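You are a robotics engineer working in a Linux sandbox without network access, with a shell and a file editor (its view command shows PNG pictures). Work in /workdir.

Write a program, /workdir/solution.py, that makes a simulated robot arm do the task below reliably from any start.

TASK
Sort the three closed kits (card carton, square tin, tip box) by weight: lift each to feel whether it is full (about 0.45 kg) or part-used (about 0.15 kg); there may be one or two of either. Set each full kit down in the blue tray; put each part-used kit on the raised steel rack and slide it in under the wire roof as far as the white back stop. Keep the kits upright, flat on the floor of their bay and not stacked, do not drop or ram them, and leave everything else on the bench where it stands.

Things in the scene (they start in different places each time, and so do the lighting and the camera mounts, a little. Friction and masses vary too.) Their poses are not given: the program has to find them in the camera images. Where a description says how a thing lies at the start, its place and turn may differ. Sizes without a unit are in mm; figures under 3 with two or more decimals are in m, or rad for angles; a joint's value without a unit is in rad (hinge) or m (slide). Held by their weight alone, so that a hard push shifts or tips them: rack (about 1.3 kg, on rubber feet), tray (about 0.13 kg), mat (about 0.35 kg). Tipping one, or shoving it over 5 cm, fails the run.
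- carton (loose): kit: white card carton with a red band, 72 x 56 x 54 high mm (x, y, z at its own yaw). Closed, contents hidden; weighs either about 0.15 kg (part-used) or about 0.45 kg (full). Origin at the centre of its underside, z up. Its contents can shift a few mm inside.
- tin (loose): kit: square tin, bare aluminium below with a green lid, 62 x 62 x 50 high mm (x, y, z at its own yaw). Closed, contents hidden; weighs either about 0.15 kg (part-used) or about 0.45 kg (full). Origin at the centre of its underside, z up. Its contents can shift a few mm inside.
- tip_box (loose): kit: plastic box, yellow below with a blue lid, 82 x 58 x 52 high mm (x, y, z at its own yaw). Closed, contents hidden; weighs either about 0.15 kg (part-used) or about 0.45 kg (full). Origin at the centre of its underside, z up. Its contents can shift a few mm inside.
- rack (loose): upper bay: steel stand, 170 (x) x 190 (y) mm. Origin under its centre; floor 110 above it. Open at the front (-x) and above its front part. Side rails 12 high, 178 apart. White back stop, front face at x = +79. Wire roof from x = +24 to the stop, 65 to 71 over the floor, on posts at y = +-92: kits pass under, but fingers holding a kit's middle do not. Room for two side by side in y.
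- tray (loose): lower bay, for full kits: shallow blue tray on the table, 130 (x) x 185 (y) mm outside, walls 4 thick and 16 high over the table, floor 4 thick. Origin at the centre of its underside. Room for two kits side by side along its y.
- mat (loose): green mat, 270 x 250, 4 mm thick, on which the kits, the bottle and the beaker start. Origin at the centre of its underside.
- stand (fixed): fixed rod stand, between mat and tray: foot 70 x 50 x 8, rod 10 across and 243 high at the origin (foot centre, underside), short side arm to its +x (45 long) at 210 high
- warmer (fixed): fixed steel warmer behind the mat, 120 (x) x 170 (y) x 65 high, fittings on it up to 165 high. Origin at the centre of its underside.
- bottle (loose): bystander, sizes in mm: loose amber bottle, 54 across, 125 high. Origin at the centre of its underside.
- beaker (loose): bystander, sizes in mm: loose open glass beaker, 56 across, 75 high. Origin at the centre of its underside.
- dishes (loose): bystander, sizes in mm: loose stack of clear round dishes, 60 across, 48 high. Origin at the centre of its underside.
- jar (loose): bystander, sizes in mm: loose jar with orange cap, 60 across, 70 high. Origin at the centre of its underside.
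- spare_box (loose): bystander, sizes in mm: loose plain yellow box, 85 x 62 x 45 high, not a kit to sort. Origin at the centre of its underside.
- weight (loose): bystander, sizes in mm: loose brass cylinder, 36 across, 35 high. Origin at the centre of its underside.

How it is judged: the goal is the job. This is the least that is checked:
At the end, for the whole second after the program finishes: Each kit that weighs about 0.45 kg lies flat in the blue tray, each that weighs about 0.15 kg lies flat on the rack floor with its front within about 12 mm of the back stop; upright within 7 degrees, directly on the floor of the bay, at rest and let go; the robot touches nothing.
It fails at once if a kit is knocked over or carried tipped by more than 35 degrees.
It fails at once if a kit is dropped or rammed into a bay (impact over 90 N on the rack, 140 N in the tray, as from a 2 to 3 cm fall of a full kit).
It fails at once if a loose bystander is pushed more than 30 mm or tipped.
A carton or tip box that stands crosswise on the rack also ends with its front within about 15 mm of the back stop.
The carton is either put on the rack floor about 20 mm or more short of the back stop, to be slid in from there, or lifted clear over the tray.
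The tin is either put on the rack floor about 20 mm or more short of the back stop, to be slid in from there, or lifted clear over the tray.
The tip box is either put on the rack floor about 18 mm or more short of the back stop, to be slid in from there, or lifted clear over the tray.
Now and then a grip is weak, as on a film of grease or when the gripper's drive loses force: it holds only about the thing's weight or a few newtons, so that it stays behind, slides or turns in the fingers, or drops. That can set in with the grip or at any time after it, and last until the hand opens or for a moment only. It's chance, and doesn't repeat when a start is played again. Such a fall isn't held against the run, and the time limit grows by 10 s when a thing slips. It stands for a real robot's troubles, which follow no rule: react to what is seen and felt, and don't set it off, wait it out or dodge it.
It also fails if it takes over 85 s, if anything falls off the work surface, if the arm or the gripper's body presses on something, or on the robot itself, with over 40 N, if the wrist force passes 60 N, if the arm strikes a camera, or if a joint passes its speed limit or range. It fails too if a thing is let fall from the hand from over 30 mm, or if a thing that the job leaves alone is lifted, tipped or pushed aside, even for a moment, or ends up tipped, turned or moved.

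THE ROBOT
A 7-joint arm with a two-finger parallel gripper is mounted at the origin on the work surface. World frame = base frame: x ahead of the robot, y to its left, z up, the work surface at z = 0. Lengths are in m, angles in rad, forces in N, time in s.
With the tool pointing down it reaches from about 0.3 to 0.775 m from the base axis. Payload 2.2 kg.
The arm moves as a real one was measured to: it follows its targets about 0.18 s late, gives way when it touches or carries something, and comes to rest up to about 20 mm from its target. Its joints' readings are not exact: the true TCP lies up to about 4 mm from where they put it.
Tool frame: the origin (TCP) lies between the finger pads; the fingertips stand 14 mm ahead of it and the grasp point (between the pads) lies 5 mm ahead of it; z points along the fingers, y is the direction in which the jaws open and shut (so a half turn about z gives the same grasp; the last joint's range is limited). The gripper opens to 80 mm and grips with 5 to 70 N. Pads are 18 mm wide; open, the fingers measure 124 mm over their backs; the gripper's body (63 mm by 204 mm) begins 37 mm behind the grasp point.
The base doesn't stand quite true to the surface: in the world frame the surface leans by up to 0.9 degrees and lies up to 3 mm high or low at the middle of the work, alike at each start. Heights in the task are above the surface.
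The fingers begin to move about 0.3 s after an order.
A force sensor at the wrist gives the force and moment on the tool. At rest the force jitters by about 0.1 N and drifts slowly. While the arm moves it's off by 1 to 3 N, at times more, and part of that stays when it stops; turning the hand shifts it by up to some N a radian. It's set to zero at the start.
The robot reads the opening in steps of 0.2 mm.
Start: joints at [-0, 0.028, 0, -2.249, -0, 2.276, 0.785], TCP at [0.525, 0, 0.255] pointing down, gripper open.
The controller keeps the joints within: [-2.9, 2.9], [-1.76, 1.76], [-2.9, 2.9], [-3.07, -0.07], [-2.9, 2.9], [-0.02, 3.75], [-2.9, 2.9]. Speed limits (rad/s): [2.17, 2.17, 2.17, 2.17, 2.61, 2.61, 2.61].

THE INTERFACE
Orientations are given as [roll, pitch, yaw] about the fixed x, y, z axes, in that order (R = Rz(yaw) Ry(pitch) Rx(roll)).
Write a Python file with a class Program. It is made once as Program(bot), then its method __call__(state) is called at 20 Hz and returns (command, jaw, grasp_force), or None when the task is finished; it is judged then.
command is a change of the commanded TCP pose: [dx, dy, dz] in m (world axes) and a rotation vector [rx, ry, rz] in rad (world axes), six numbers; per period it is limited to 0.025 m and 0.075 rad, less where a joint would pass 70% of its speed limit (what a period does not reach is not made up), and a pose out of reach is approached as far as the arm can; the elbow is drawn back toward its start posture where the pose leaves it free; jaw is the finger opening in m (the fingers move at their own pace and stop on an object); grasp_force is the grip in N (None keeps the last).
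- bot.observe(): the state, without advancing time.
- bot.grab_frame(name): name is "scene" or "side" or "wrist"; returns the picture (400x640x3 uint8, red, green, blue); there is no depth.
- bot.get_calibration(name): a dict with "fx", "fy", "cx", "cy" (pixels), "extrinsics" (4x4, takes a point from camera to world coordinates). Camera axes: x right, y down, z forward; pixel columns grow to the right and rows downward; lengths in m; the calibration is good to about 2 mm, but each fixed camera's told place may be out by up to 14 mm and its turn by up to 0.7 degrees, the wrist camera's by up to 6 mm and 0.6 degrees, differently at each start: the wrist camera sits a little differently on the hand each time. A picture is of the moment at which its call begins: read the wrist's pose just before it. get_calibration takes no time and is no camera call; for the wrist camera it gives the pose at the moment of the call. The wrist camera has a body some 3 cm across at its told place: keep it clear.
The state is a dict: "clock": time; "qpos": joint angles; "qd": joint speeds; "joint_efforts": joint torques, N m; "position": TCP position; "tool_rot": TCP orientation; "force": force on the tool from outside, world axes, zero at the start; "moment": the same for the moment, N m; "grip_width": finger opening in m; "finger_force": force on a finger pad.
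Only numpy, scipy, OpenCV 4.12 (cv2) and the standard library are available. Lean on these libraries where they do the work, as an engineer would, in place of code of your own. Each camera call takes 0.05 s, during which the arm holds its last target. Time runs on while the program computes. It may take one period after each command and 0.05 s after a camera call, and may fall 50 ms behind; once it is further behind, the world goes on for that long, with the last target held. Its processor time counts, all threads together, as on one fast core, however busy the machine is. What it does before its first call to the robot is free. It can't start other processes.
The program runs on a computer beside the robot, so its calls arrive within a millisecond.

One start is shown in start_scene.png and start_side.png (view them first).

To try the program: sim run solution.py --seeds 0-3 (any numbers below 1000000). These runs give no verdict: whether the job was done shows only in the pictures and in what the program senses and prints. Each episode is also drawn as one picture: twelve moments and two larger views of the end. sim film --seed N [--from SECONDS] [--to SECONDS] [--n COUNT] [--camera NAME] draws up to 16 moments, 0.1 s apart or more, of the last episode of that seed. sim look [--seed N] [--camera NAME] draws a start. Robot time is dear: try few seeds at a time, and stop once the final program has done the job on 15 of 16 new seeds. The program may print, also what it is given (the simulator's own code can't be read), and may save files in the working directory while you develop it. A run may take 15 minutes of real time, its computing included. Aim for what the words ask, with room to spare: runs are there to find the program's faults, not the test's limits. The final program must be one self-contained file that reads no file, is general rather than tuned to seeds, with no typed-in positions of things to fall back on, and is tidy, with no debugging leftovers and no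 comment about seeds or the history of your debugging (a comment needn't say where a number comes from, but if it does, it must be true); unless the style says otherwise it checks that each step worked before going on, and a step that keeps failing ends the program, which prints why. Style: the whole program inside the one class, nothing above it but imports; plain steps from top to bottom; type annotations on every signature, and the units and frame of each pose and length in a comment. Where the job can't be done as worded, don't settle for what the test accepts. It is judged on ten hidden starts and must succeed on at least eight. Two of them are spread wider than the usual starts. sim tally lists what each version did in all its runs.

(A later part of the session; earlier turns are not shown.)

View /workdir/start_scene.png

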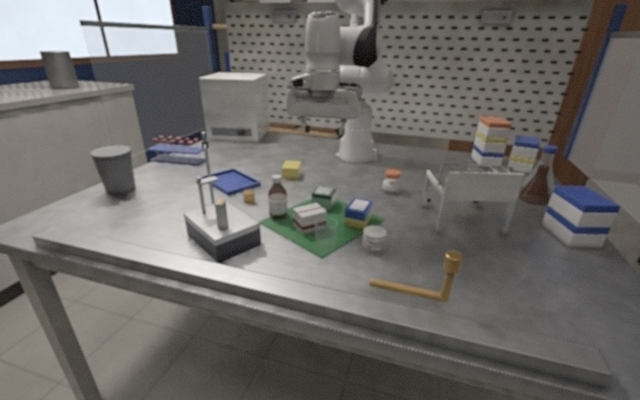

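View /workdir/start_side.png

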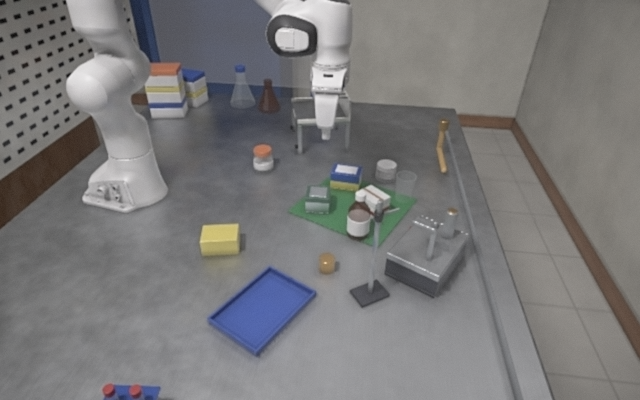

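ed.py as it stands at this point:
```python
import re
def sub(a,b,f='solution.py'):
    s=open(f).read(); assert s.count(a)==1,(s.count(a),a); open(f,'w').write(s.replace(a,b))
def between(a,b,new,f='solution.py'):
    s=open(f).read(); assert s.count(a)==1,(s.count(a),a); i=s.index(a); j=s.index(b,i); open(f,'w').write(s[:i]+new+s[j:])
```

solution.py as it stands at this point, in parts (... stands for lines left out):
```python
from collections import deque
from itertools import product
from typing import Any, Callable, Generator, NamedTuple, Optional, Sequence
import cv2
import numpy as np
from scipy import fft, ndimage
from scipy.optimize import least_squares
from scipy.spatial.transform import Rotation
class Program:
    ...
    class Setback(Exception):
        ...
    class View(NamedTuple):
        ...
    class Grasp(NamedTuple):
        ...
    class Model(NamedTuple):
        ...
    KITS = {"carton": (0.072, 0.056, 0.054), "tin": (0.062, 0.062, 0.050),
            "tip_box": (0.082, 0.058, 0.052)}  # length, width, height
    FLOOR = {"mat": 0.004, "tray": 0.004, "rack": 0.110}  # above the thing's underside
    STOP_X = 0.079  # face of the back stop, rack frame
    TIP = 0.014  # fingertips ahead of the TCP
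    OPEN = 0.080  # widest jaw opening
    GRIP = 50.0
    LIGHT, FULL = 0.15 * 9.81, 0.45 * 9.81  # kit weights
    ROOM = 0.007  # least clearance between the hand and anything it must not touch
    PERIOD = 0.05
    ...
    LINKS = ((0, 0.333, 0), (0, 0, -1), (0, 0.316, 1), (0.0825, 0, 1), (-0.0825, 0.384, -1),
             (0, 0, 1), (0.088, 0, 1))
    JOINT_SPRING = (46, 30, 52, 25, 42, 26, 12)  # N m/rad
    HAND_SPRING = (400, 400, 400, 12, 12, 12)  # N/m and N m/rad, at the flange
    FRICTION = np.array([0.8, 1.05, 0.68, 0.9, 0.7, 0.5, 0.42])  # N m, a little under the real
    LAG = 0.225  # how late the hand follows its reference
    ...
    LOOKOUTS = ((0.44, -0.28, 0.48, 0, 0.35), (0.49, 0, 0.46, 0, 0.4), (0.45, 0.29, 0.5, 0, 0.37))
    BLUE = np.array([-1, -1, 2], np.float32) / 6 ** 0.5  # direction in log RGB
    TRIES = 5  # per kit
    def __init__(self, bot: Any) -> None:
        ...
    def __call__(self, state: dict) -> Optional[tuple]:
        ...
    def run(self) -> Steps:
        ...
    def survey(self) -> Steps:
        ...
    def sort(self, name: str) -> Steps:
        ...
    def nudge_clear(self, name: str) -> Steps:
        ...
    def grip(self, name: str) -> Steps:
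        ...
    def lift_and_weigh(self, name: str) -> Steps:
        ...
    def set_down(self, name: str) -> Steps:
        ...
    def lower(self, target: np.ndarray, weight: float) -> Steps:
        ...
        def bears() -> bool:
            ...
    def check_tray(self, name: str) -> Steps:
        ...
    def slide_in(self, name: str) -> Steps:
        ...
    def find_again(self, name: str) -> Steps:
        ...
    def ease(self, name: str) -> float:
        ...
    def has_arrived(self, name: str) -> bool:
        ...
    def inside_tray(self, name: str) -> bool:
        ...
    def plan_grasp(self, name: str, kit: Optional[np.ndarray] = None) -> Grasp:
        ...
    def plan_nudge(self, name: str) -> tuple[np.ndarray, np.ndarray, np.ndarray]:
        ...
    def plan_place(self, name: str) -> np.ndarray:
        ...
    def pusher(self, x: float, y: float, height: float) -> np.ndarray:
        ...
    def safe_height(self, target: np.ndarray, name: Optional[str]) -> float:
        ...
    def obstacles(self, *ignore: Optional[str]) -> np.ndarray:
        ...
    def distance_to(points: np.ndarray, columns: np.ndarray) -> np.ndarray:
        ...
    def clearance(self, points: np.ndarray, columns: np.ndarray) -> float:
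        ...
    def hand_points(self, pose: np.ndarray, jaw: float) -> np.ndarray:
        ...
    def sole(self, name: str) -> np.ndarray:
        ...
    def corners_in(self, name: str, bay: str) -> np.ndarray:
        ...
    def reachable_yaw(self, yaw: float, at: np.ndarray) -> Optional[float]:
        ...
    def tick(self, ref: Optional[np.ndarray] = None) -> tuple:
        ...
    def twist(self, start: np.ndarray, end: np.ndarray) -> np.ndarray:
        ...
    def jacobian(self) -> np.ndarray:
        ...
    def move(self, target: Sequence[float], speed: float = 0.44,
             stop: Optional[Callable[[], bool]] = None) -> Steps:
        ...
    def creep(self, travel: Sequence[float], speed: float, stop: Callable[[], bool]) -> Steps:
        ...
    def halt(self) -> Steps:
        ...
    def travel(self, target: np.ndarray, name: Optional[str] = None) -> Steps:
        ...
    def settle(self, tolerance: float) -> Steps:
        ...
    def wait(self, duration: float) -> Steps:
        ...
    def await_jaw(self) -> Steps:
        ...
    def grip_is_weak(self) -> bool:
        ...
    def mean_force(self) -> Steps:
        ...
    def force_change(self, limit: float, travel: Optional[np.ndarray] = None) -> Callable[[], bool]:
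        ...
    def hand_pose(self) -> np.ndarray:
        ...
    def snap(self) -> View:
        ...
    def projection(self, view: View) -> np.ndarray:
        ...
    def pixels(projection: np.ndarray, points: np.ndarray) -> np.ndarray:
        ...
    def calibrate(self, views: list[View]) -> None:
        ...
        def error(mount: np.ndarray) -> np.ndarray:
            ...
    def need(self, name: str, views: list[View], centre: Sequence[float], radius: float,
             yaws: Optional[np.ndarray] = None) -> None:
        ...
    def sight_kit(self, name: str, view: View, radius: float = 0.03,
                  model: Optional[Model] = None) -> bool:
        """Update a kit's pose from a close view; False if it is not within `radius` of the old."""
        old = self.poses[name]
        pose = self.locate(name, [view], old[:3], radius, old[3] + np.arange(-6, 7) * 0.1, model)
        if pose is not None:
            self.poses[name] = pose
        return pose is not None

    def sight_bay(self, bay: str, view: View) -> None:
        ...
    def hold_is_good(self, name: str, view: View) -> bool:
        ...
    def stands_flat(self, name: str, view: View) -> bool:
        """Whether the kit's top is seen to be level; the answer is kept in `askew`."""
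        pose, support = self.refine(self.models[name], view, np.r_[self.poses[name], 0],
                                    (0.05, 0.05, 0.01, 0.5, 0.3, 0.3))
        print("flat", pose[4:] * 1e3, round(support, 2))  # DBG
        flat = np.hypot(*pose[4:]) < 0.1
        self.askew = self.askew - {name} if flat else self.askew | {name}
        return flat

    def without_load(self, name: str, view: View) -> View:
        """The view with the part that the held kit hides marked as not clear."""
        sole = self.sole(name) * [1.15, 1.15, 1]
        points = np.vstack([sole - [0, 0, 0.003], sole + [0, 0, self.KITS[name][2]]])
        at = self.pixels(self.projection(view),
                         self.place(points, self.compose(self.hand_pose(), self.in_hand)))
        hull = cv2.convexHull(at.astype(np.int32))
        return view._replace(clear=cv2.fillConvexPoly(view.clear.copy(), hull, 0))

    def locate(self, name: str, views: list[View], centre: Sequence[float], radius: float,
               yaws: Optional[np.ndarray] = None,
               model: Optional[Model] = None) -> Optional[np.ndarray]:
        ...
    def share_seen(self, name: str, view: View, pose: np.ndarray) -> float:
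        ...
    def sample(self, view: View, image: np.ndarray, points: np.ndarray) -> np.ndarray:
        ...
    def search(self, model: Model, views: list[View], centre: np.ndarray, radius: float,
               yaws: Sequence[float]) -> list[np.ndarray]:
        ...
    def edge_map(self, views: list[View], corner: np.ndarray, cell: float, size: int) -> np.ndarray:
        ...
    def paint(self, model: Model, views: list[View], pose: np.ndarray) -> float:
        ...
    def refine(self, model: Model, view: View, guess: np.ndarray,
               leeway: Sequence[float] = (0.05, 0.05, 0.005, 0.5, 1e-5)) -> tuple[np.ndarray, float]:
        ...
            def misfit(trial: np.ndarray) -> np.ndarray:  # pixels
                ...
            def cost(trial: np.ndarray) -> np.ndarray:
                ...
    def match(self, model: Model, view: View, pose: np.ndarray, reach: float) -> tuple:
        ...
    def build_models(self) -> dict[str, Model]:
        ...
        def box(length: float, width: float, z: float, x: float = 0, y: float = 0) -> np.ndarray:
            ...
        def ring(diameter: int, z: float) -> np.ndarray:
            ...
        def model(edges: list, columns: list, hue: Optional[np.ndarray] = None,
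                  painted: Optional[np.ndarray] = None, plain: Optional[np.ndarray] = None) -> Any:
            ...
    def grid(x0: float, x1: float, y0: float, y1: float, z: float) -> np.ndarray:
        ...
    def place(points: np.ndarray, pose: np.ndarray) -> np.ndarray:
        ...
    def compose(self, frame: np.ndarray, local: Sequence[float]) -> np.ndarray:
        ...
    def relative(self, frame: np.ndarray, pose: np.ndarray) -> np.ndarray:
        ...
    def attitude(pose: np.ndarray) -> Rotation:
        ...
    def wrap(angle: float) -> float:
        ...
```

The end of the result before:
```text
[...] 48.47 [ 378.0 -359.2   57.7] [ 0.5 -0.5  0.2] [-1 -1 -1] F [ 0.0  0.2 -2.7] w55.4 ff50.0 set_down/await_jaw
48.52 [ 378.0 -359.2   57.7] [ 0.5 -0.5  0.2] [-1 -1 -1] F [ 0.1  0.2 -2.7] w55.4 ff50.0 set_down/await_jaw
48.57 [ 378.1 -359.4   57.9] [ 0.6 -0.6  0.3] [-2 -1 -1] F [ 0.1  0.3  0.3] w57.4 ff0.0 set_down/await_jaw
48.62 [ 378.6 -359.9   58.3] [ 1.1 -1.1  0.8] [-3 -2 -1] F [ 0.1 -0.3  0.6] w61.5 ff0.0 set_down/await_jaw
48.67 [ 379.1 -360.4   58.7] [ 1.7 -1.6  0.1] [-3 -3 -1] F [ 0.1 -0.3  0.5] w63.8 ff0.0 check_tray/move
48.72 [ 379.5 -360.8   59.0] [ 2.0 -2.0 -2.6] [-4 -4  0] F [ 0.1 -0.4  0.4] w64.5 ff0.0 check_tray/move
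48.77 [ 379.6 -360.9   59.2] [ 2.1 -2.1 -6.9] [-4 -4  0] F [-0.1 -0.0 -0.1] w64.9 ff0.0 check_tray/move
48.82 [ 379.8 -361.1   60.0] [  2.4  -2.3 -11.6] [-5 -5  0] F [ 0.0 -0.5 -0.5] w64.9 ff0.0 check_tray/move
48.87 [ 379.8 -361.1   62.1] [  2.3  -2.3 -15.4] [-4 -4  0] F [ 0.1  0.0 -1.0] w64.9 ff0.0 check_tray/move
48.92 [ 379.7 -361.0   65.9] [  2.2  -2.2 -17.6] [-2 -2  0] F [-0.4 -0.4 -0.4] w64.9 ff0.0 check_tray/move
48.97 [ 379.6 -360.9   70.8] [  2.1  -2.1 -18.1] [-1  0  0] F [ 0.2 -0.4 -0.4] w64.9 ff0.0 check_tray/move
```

```bash
cd /workdir && cat > e2.py <<'E'
from ed import *
sub('''        pose = self.locate(name, [view], old[:3], radius, old[3] + np.arange(-6, 7) * 0.1, model)
''','''        pose = self.locate(name, [view], old[:3], radius, old[3] + np.arange(-6, 7) * 0.1,
                           model or self.sure_edges(name, view))
''')
sub('''self.refine(self.models[name], view, np.r_[self.poses[name], 0],''','''self.refine(self.sure_edges(name, view), view, np.r_[self.poses[name], 0],''')
sub('''    def without_load(''','''    def sure_edges(self, name: str, view: View) -> Model:
        """A kit's model without the faint edges between its top and the sides that are in view."""
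        model = self.models[name]
        camera = self.relative(self.poses[name], np.r_[view.camera[:3, 3], 0, 0])[:2]
        at = model.edges[:, :2]
        on_rim = np.isclose(2 * abs(at), self.KITS[name][:2])
        return model._replace(edges=model.edges[~(on_rim & ((camera - at) * at > 0)).any(1)])

    def without_load(''')
E
python3 e2.py; OMP_NUM_THREADS=1 python3 lg.py 16 ph | awk '$1>35' | cut -c1-130; python3 lg.py 18 36 42 2;  OMP_NUM_THREADS=1 python3 lg.py 16 im | tail -12
```

View /workdir/m.png

```text
35.55 sort/slide_in/wait [ 381.9  351.5  272.1] [  2.9   0.6 -20.5]
35.80 sort/grip/travel/move [ 382.4  350.1  271.9] [-4.7 -0.6 -1.2]
37.85 sort/grip/settle/wait [515.8 -41.1 139.1] [-0.1  1.5 20.4]
38.00 find_again/move [515.8 -41.1 141.2] [-1.3  1.5 -1.8]
39.00 find_again/wait [514.4 -39.6 289.1] [  4.5   1.9 -21.2]
39.25 sort/nudge_clear/travel/move [514.3 -39.7 288.9] [-1.9 -0.8 -0.1]
41.98 sort/nudge_clear/settle/wait [452.6 -86.2  93.8] [-2.6  1.4 19.0]
42.12 sort/nudge_clear/settle [452.6 -86.2  93.8] [-4.7  1.6  1.3]
42.27 sort/nudge_clear/move [452.6 -86.2  93.0] [-1.5 -0.4  0.0]
42.88 sort/nudge_clear/settle/wait [452.6 -86.2  53.8] [-1.6  0.2 10.1]
43.02 sort/nudge_clear/move [452.9 -86.1  53.8] [-1.3 -1.0  2.5]
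44.42 sort/nudge_clear/wait [526.2 -50.1  53.8] [-4.3 -2.1  0.1]
44.62 sort/nudge_clear/move [525.9 -50.2  56.0] [-0.4 -0.9 -2.9]
45.02 sort/grip/travel/move [519.1 -53.6 106.1] [  7.7   2.8 -21.6]
48.08 sort/grip/settle/wait [581.0 -23.1 134.8] [-1.3  0.1 19.5]
48.23 sort/grip/move [580.1 -22.9 133.3] [-0.7  1.7  1.7]
49.42 sort/grip/settle/wait [572.8 -20.6  49.1] [-0.0 -0.1  8.0]
49.58 sort/grip/settle [572.8 -20.6  49.1] [ 0.2  1.0  1.4]
49.62 sort/grip/mean_force [572.8 -20.6  49.1] [ 0.3  0.9  0.6]
49.88 sort/grip [572.8 -20.6  49.1] [ 0.5  0.7  0.0]
50.42 sort/grip/wait [572.8 -20.6  49.1] [ 0.5  0.1  0.0]
50.58 sort/lift_and_weigh/move [572.8 -20.6  49.9] [ 0.5  0.1 -0.8]
51.17 sort/lift_and_weigh/wait [572.8 -20.6  89.1] [ 1.7  0.3 -8.8]
51.58 sort/lift_and_weigh/mean_force [572.8 -20.6  89.1] [-1.2  0.4 -0.1]
51.83 sort/set_down/travel/move [572.8 -20.6  91.4] [-1.2  0.4 -2.5]
53.98 sort/set_down/settle/wait [ 385.4  311.4  251.2] [ 0.2 -7.8  1.6]
54.12 sort/set_down/move [ 385.8  310.5  250.1] [ 1.1 -2.5 -0.0]
54.83 sort/set_down/settle/wait [ 407.2  260.7  187.3] [-3.9  5.4  7.0]
54.98 sort/set_down/lower/move [ 407.2  260.7  186.9] [-1.5  0.7 -1.6]
55.67 sort/set_down/lower/creep [ 407.2  260.7  162.3] [-1.2 -0.2  5.3]
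56.23 sort/set_down/lower/creep/halt [ 406.8  261.6  158.0] [ 0.0  0.0  0.0]
56.27 sort/set_down/await_jaw [ 406.8  261.6  158.0] [ 0.2 -0.0 -0.1]
56.83 sort/slide_in/move [ 404.6  260.7  158.3] [ 1.7  0.5 -0.8]
57.58 sort/slide_in/await_jaw [ 343.4  237.6  151.5] [ 10.0   1.2  16.2]
58.17 sort/slide_in/settle/wait [ 343.4  237.6  151.5] [ 4.7 -3.9 10.1]
58.33 sort/slide_in/settle [ 343.4  237.6  151.5] [ 4.2  1.0  9.0]
59.17 sort/slide_in/move [ 343.6  237.7  151.5] [ 2.4 -2.0  3.5]
60.62 sort/slide_in/wait [ 413.5  264.0  151.5] [-3.6 -1.5 -0.1]
60.83 sort/slide_in/creep [ 414.1  264.3  151.5] [-1.0 -0.3 -0.0]
61.77 sort/slide_in/creep/halt [ 422.1  266.2  151.2] [ 0.0  0.0  0.0]
61.83 sort/slide_in/move [ 420.3  265.6  151.8] [ 1.9  0.6 -0.7]
62.73 sort/slide_in/wait [ 398.3  258.3  273.5] [  7.1   6.6 -53.0]
62.98  [ 398.3  258.3  273.5] [  0.3   1.4 -21.7]
36.08 [ 605.9   15.7   98.8] [-0.5  1.4 21.8] [ 7 -1 -1] F [ 1.3  0.9  0.7] w79.9 ff0.0 grip/move
36.17 [ 605.1   15.6   87.8] [-1.3  1.3 20.1] [ 6 -1 -1] F [ 0.7  1.3  0.1] w79.9 ff0.0 grip/move
36.27 [ 605.2   15.6   77.6] [-1.2  1.3 16.2] [ 6 -1 -1] F [ 0.8  0.8  0.6] w79.9 ff0.0 grip/move
36.38 [ 606.0   15.6   69.0] [-0.4  1.3 10.0] [ 6  0 -1] F [ 0.9  1.1 -0.5] w79.9 ff0.0 grip/move
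36.48 [ 606.8   15.4   62.8] [ 0.3  1.2  3.8] [ 6  0 -1] F [ 0.5  1.0 -0.8] w79.9 ff0.0 grip/settle/wait
36.58 [ 607.1   14.8   59.9] [ 0.7  0.6  1.0] [ 4  0  3] F [ 0.9  1.0 -0.1] w79.9 ff0.0 grip/mean_force
36.67 [ 607.2   14.0   59.1] [ 0.8 -0.2  0.1] [ 0  0  8] F [ 0.9  0.5  0.3] w79.9 ff0.0 grip/mean_force
36.77 [ 607.3   13.8   59.0] [ 0.9 -0.5  0.0] [-2  0 10] F [ 0.6  0.3  0.5] w79.9 ff0.0 grip/mean_force
36.88 [ 607.3   14.2   59.0] [ 0.9  0.0 -0.0] [-2  0  4] F [ 0.8  0.4  0.3] w79.9 ff0.0 grip
36.98 [ 607.2   15.2   58.8] [ 0.8  0.9 -0.2] [-1  0 -4] F [ 0.8  1.0  0.2] w79.9 ff0.0 grip
37.08 [ 607.2   15.8   58.6] [ 0.8  1.5 -0.4] [ 1  0 -5] F [ 0.9  0.8  0.2] w79.9 ff0.0 grip
37.17 [ 607.2   15.3   58.4] [ 0.8  1.0 -0.6] [ 1  0 -3] F [ 0.9  0.8  0.3] w77.9 ff0.0 grip
37.27 [ 607.2   14.0   58.2] [ 0.8 -0.2 -0.8] [ 1  0  0] F [ 1.4  0.6  0.2] w69.2 ff0.0 grip
37.38 [ 607.2   13.0   58.1] [ 0.8 -1.3 -0.9] [ 0  0  2] F [ 1.2  1.3  0.4] w59.2 ff0.3 grip
37.48 [ 607.3   13.1   58.1] [ 0.9 -1.2 -0.9] [ 0  0  5] F [ 1.0  0.5  0.2] w55.4 ff50.0 grip/wait
37.58 [ 607.3   13.3   58.1] [ 0.9 -0.9 -1.5] [-1  0  4] F [ 0.7  0.4 -0.1] w55.4 ff50.0 lift_and_weigh/move
37.67 [ 607.1   14.0   58.2] [-0.1  0.4  1.1] [-2  0 -1] F [ 0.6  0.3 -1.0] w55.8 ff12.3 lift_and_weigh/lower/creep
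37.77 [ 606.8   14.9   58.5] [-0.4  1.3  3.3] [-2  0 -4] F [ 0.5 -0.2  1.0] w55.8 ff11.9 lift_and_weigh/lower/creep
37.88 [ 606.9   14.9   58.3] [-0.4  1.4  5.2] [ 1  0 -5] F [ 0.0  0.7  1.0] w55.8 ff11.9 lift_and_weigh/lower/creep
37.98 [ 607.0   14.7   57.9] [-0.3  1.2  6.7] [ 5 -1 -5] F [ 0.2  1.1  0.9] w55.8 ff11.9 lift_and_weigh/lower/creep
38.08 [ 607.1   14.4   56.7] [-0.1  0.8  7.5] [ 8 -2 -4] F [ 0.7  1.6  1.6] w55.8 ff11.9 lift_and_weigh/lower/creep
38.17 [ 607.5   14.2   54.5] [ 0.2  0.7  7.4] [ 6 -3  1] F [ 1.1  1.4  1.2] w55.8 ff11.9 lift_and_weigh/lower/creep
38.27 [ 607.7   14.2   51.6] [ 0.4  0.6  6.4] [ 3 -2  6] F [ 1.6  1.6  1.3] w55.8 ff11.9 lift_and_weigh/lower/creep
38.38 [ 607.7   14.2   48.6] [ 0.5  0.6  5.4] [ 1 -1  8] F [ 0.6  1.3  2.4] w55.8 ff11.9 lift_and_weigh/lower/creep
38.48 [ 608.5   13.7   48.4] [ 1.2  0.1  7.2] [ 1 -4  7] F [ 0.7  1.2  3.3] w55.8 ff11.9 lift_and_weigh/lower/creep
38.58 [ 608.5   13.7   48.3] [ 1.2  0.1  8.1] [ 1 -4  5] F [ 0.3  0.5  4.5] w55.8 ff11.9 lift_and_weigh/lower/creep
38.67 [ 608.6   13.6   48.1] [ 0.1 -0.1 -0.0] [ 2 -5  0] F [-0.0  0.3  5.9] w55.8 ff11.9 await_jaw
38.77 [ 608.9   13.4   48.4] [ 0.4 -0.2  0.2] [ 2 -6 -5] F [ 0.6  0.1  1.1] w55.8 ff11.9 await_jaw
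38.88 [ 609.0   13.4   48.4] [ 0.5 -0.2  0.2] [ 1 -6 -6] F [ 0.1 -0.1  2.1] w55.8 ff11.9 await_jaw
38.98 [ 609.1   13.5   48.6] [ 0.5 -0.2  0.4] [-1 -5 -2] F [ 0.3 -0.0  2.3] w55.8 ff11.9 await_jaw
39.08 [ 608.9   13.7   48.9] [ 0.4  0.1  0.7] [-2 -1  1] F [ 0.6  0.3  2.1] w62.0 ff0.0 await_jaw
39.17 [ 608.8   13.9   48.9] [ 0.2  0.2 -1.4] [-1  2  2] F [ 0.5  0.5  1.8] w67.2 ff0.0 move
39.27 [ 608.7   13.8   48.8] [  0.2   0.1 -15.2] [ 1  2  1] F [ 0.8  0.4  0.7] w67.6 ff0.0 move
39.38 [ 608.8   13.4   51.8] [  0.3  -0.3 -30.5] [-1  4  1] F [ 0.7 -0.2 -1.2] w67.9 ff0.0 move
39.48 [ 609.9   13.3   63.0] [  1.4  -0.3 -33.0] [-8  6  2] F [ 0.6  1.0 -0.2] w67.9 ff0.0 move
39.58 [ 611.3   13.6   78.7] [  2.8  -0.0 -22.1] [-10   3   2] F [ 0.8  1.2  0.4] w67.9 ff0.0 move
39.67 [ 611.1   13.9   91.2] [  2.6   0.3 -27.5] [-8 -1  2] F [ 1.1  1.0  0.5] w67.9 ff0.0 move
39.77 [ 609.3   13.9  101.7] [  0.8   0.3 -46.6] [-6  2  1] F [ 1.1  0.3 -1.5] w67.9 ff0.0 move
39.88 [ 608.6   14.1  121.4] [  0.0   0.5 -61.5] [-5  8  2] F [ 2.1  0.3 -0.6] w67.9 ff0.0 move
39.98 [ 608.3   14.5  149.4] [ -0.3   1.0 -66.3] [-3  8  3] F [ 1.7 -0.5 -0.2] w74.0 ff0.0 move
40.08 [ 607.4   14.8  182.2] [ -1.2   1.2 -58.1] [-2  3  3] F [ 1.3 -0.4 -0.6] w79.2 ff0.0 move
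40.17 [ 607.3   14.7  214.7] [ -1.3   1.1 -35.3] [-1 -1  2] F [ 0.5  0.7  1.4] w79.9 ff0.0 move
40.27 [ 608.0   14.2  239.3] [ -0.7   0.7 -10.7] [ 0 -4  1] F [ 1.0  0.7  2.3] w79.9 ff0.0 wait
40.38 [ 607.8   13.5  249.0] [-0.8 -0.0 -1.0] [ 0 -6  0] F [ 0.8  0.8  1.2] w79.9 ff0.0 wait
40.48 [ 607.1   13.1  249.8] [-1.5 -0.4  2.2] [-1 -1  1] F [ 0.9  0.7 -0.3] w79.9 ff0.0 grip/travel/move
40.62 [ 606.4   12.9  249.3] [-1.6  0.0 18.4] [-2  3  2] F [ 1.1  1.2  0.5] w79.9 ff0.0 grip/travel/move
40.73 [ 607.9   12.7  243.6] [  0.6   0.6  38.8] [-2 -1  4] F [ 1.3  0.7  2.0] w79.9 ff0.0 grip/travel/move
40.83 [ 608.8   11.8  225.8] [  2.3   0.7  49.0] [-3 -6  5] F [ 0.9  0.2  0.3] w79.9 ff0.0 grip/travel/move
40.92 [ 607.6   10.4  199.9] [ 1.9 -0.0 45.5] [-5 -3  6] F [ 1.6  0.9  0.6] w79.9 ff0.0 grip/travel/move
41.02 [ 605.8    8.9  172.9] [ 0.3 -1.2 27.6] [-5  3  5] F [ 0.3  0.9 -0.6] w79.9 ff0.0 grip/travel/move
41.12 [ 604.9    8.1  152.0] [-0.7 -2.0  6.7] [-4  7  2] F [ 1.1  0.7 -2.1] w79.9 ff0.0 grip/settle/wait
41.23 [ 605.0    8.5  143.0] [-0.5 -2.0 -0.8] [-4  8  2] F [ 1.0  0.8 -1.7] w79.9 ff0.0 grip/move
41.38 [ 606.3    9.9  142.5] [ 0.7 -2.5  6.9] [-1  1  0] F [ 0.9  0.6  0.2] w79.9 ff0.0 grip/move
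41.48 [ 606.3   11.2  140.9] [ 0.7 -2.4 10.7] [ 0 -2  1] F [ 1.0  0.8  0.8] w79.9 ff0.0 grip/move
41.58 [ 605.1   13.1  136.0] [-0.5 -0.5  8.2] [ 1  0  0] F [ 1.0  0.6 -0.1] w79.9 ff0.0 grip/move
41.67 [ 604.3   13.8  132.4] [-1.3  0.2 11.2] [ 1  3 -2] F [ 0.9  0.6  0.1] w79.9 ff0.0 grip/move
41.77 [ 604.8   13.7  128.2] [-0.9  0.2 16.5] [ 1  1 -2] F [ 1.0  0.7  0.9] w79.9 ff0.0 grip/move
41.88 [ 605.3   14.1  120.6] [-0.4  0.5 20.2] [ 0 -1 -1] F [ 1.4  0.9  0.5] w79.9 ff0.0 grip/move
41.98 [ 604.9   14.5  110.7] [-0.8  1.0 22.1] [ 0 -1  0] F [ 1.2  0.4  0.2] w79.9 ff0.0 grip/move
7 17.6 tray [ 500.5 -302.4   -0.4] (array([ 500.7, -303.8,   -1.0]), np.float64(-0.14)) 0.99
7 17.6 carton [ 494.4 -350.6    6.0] (array([ 493.1, -354.0,    7.4]), np.float64(-0.142)) 1.0
8 20.8 tin [ 637.7   56.4    5.5] (array([ 639.0,   62.5,    6.9]), np.float64(0.146)) 1.0
10 27.4 rack [ 424.3  319.4    3.6] (array([ 420.4,  318.0,    3.8]), np.float64(0.361)) 0.93
11 35.8 rack [ 420.4  318.0    3.8] (array([ 415.8,  322.9,    4.2]), np.float64(0.364)) 0.88
11 35.8 tin [ 447.8  376.4  113.8] (array([ 447.4,  375.8,  114.7]), np.float64(0.365)) 0.92
12 38.0 tip_box [515.8 -41.1  12.1] (array([518.0, -48.5,   6.9]), np.float64(0.463)) 1.0
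13 39.2 tip_box [514.4 -39.6   4.0] (array([518.2, -54.0,   7.8]), np.float64(0.457)) 0.97
14 48.2 tip_box [581.0 -23.1   7.8] (array([572.8, -20.6,   7.1]), np.float64(0.503)) 1.0
16 54.1 rack [ 415.8  322.9    4.2] (array([ 420.7,  317.1,    5.2]), np.float64(0.36)) 0.92
17 63.0 rack [ 420.7  317.1    5.2] (array([ 416.7,  323.6,    5.9]), np.float64(0.364)) 0.84
17 63.0 tip_box [ 473.6  286.7  115.2] (array([ 472.2,  287.7,  118.0]), np.float64(0.37)) 0.93
```

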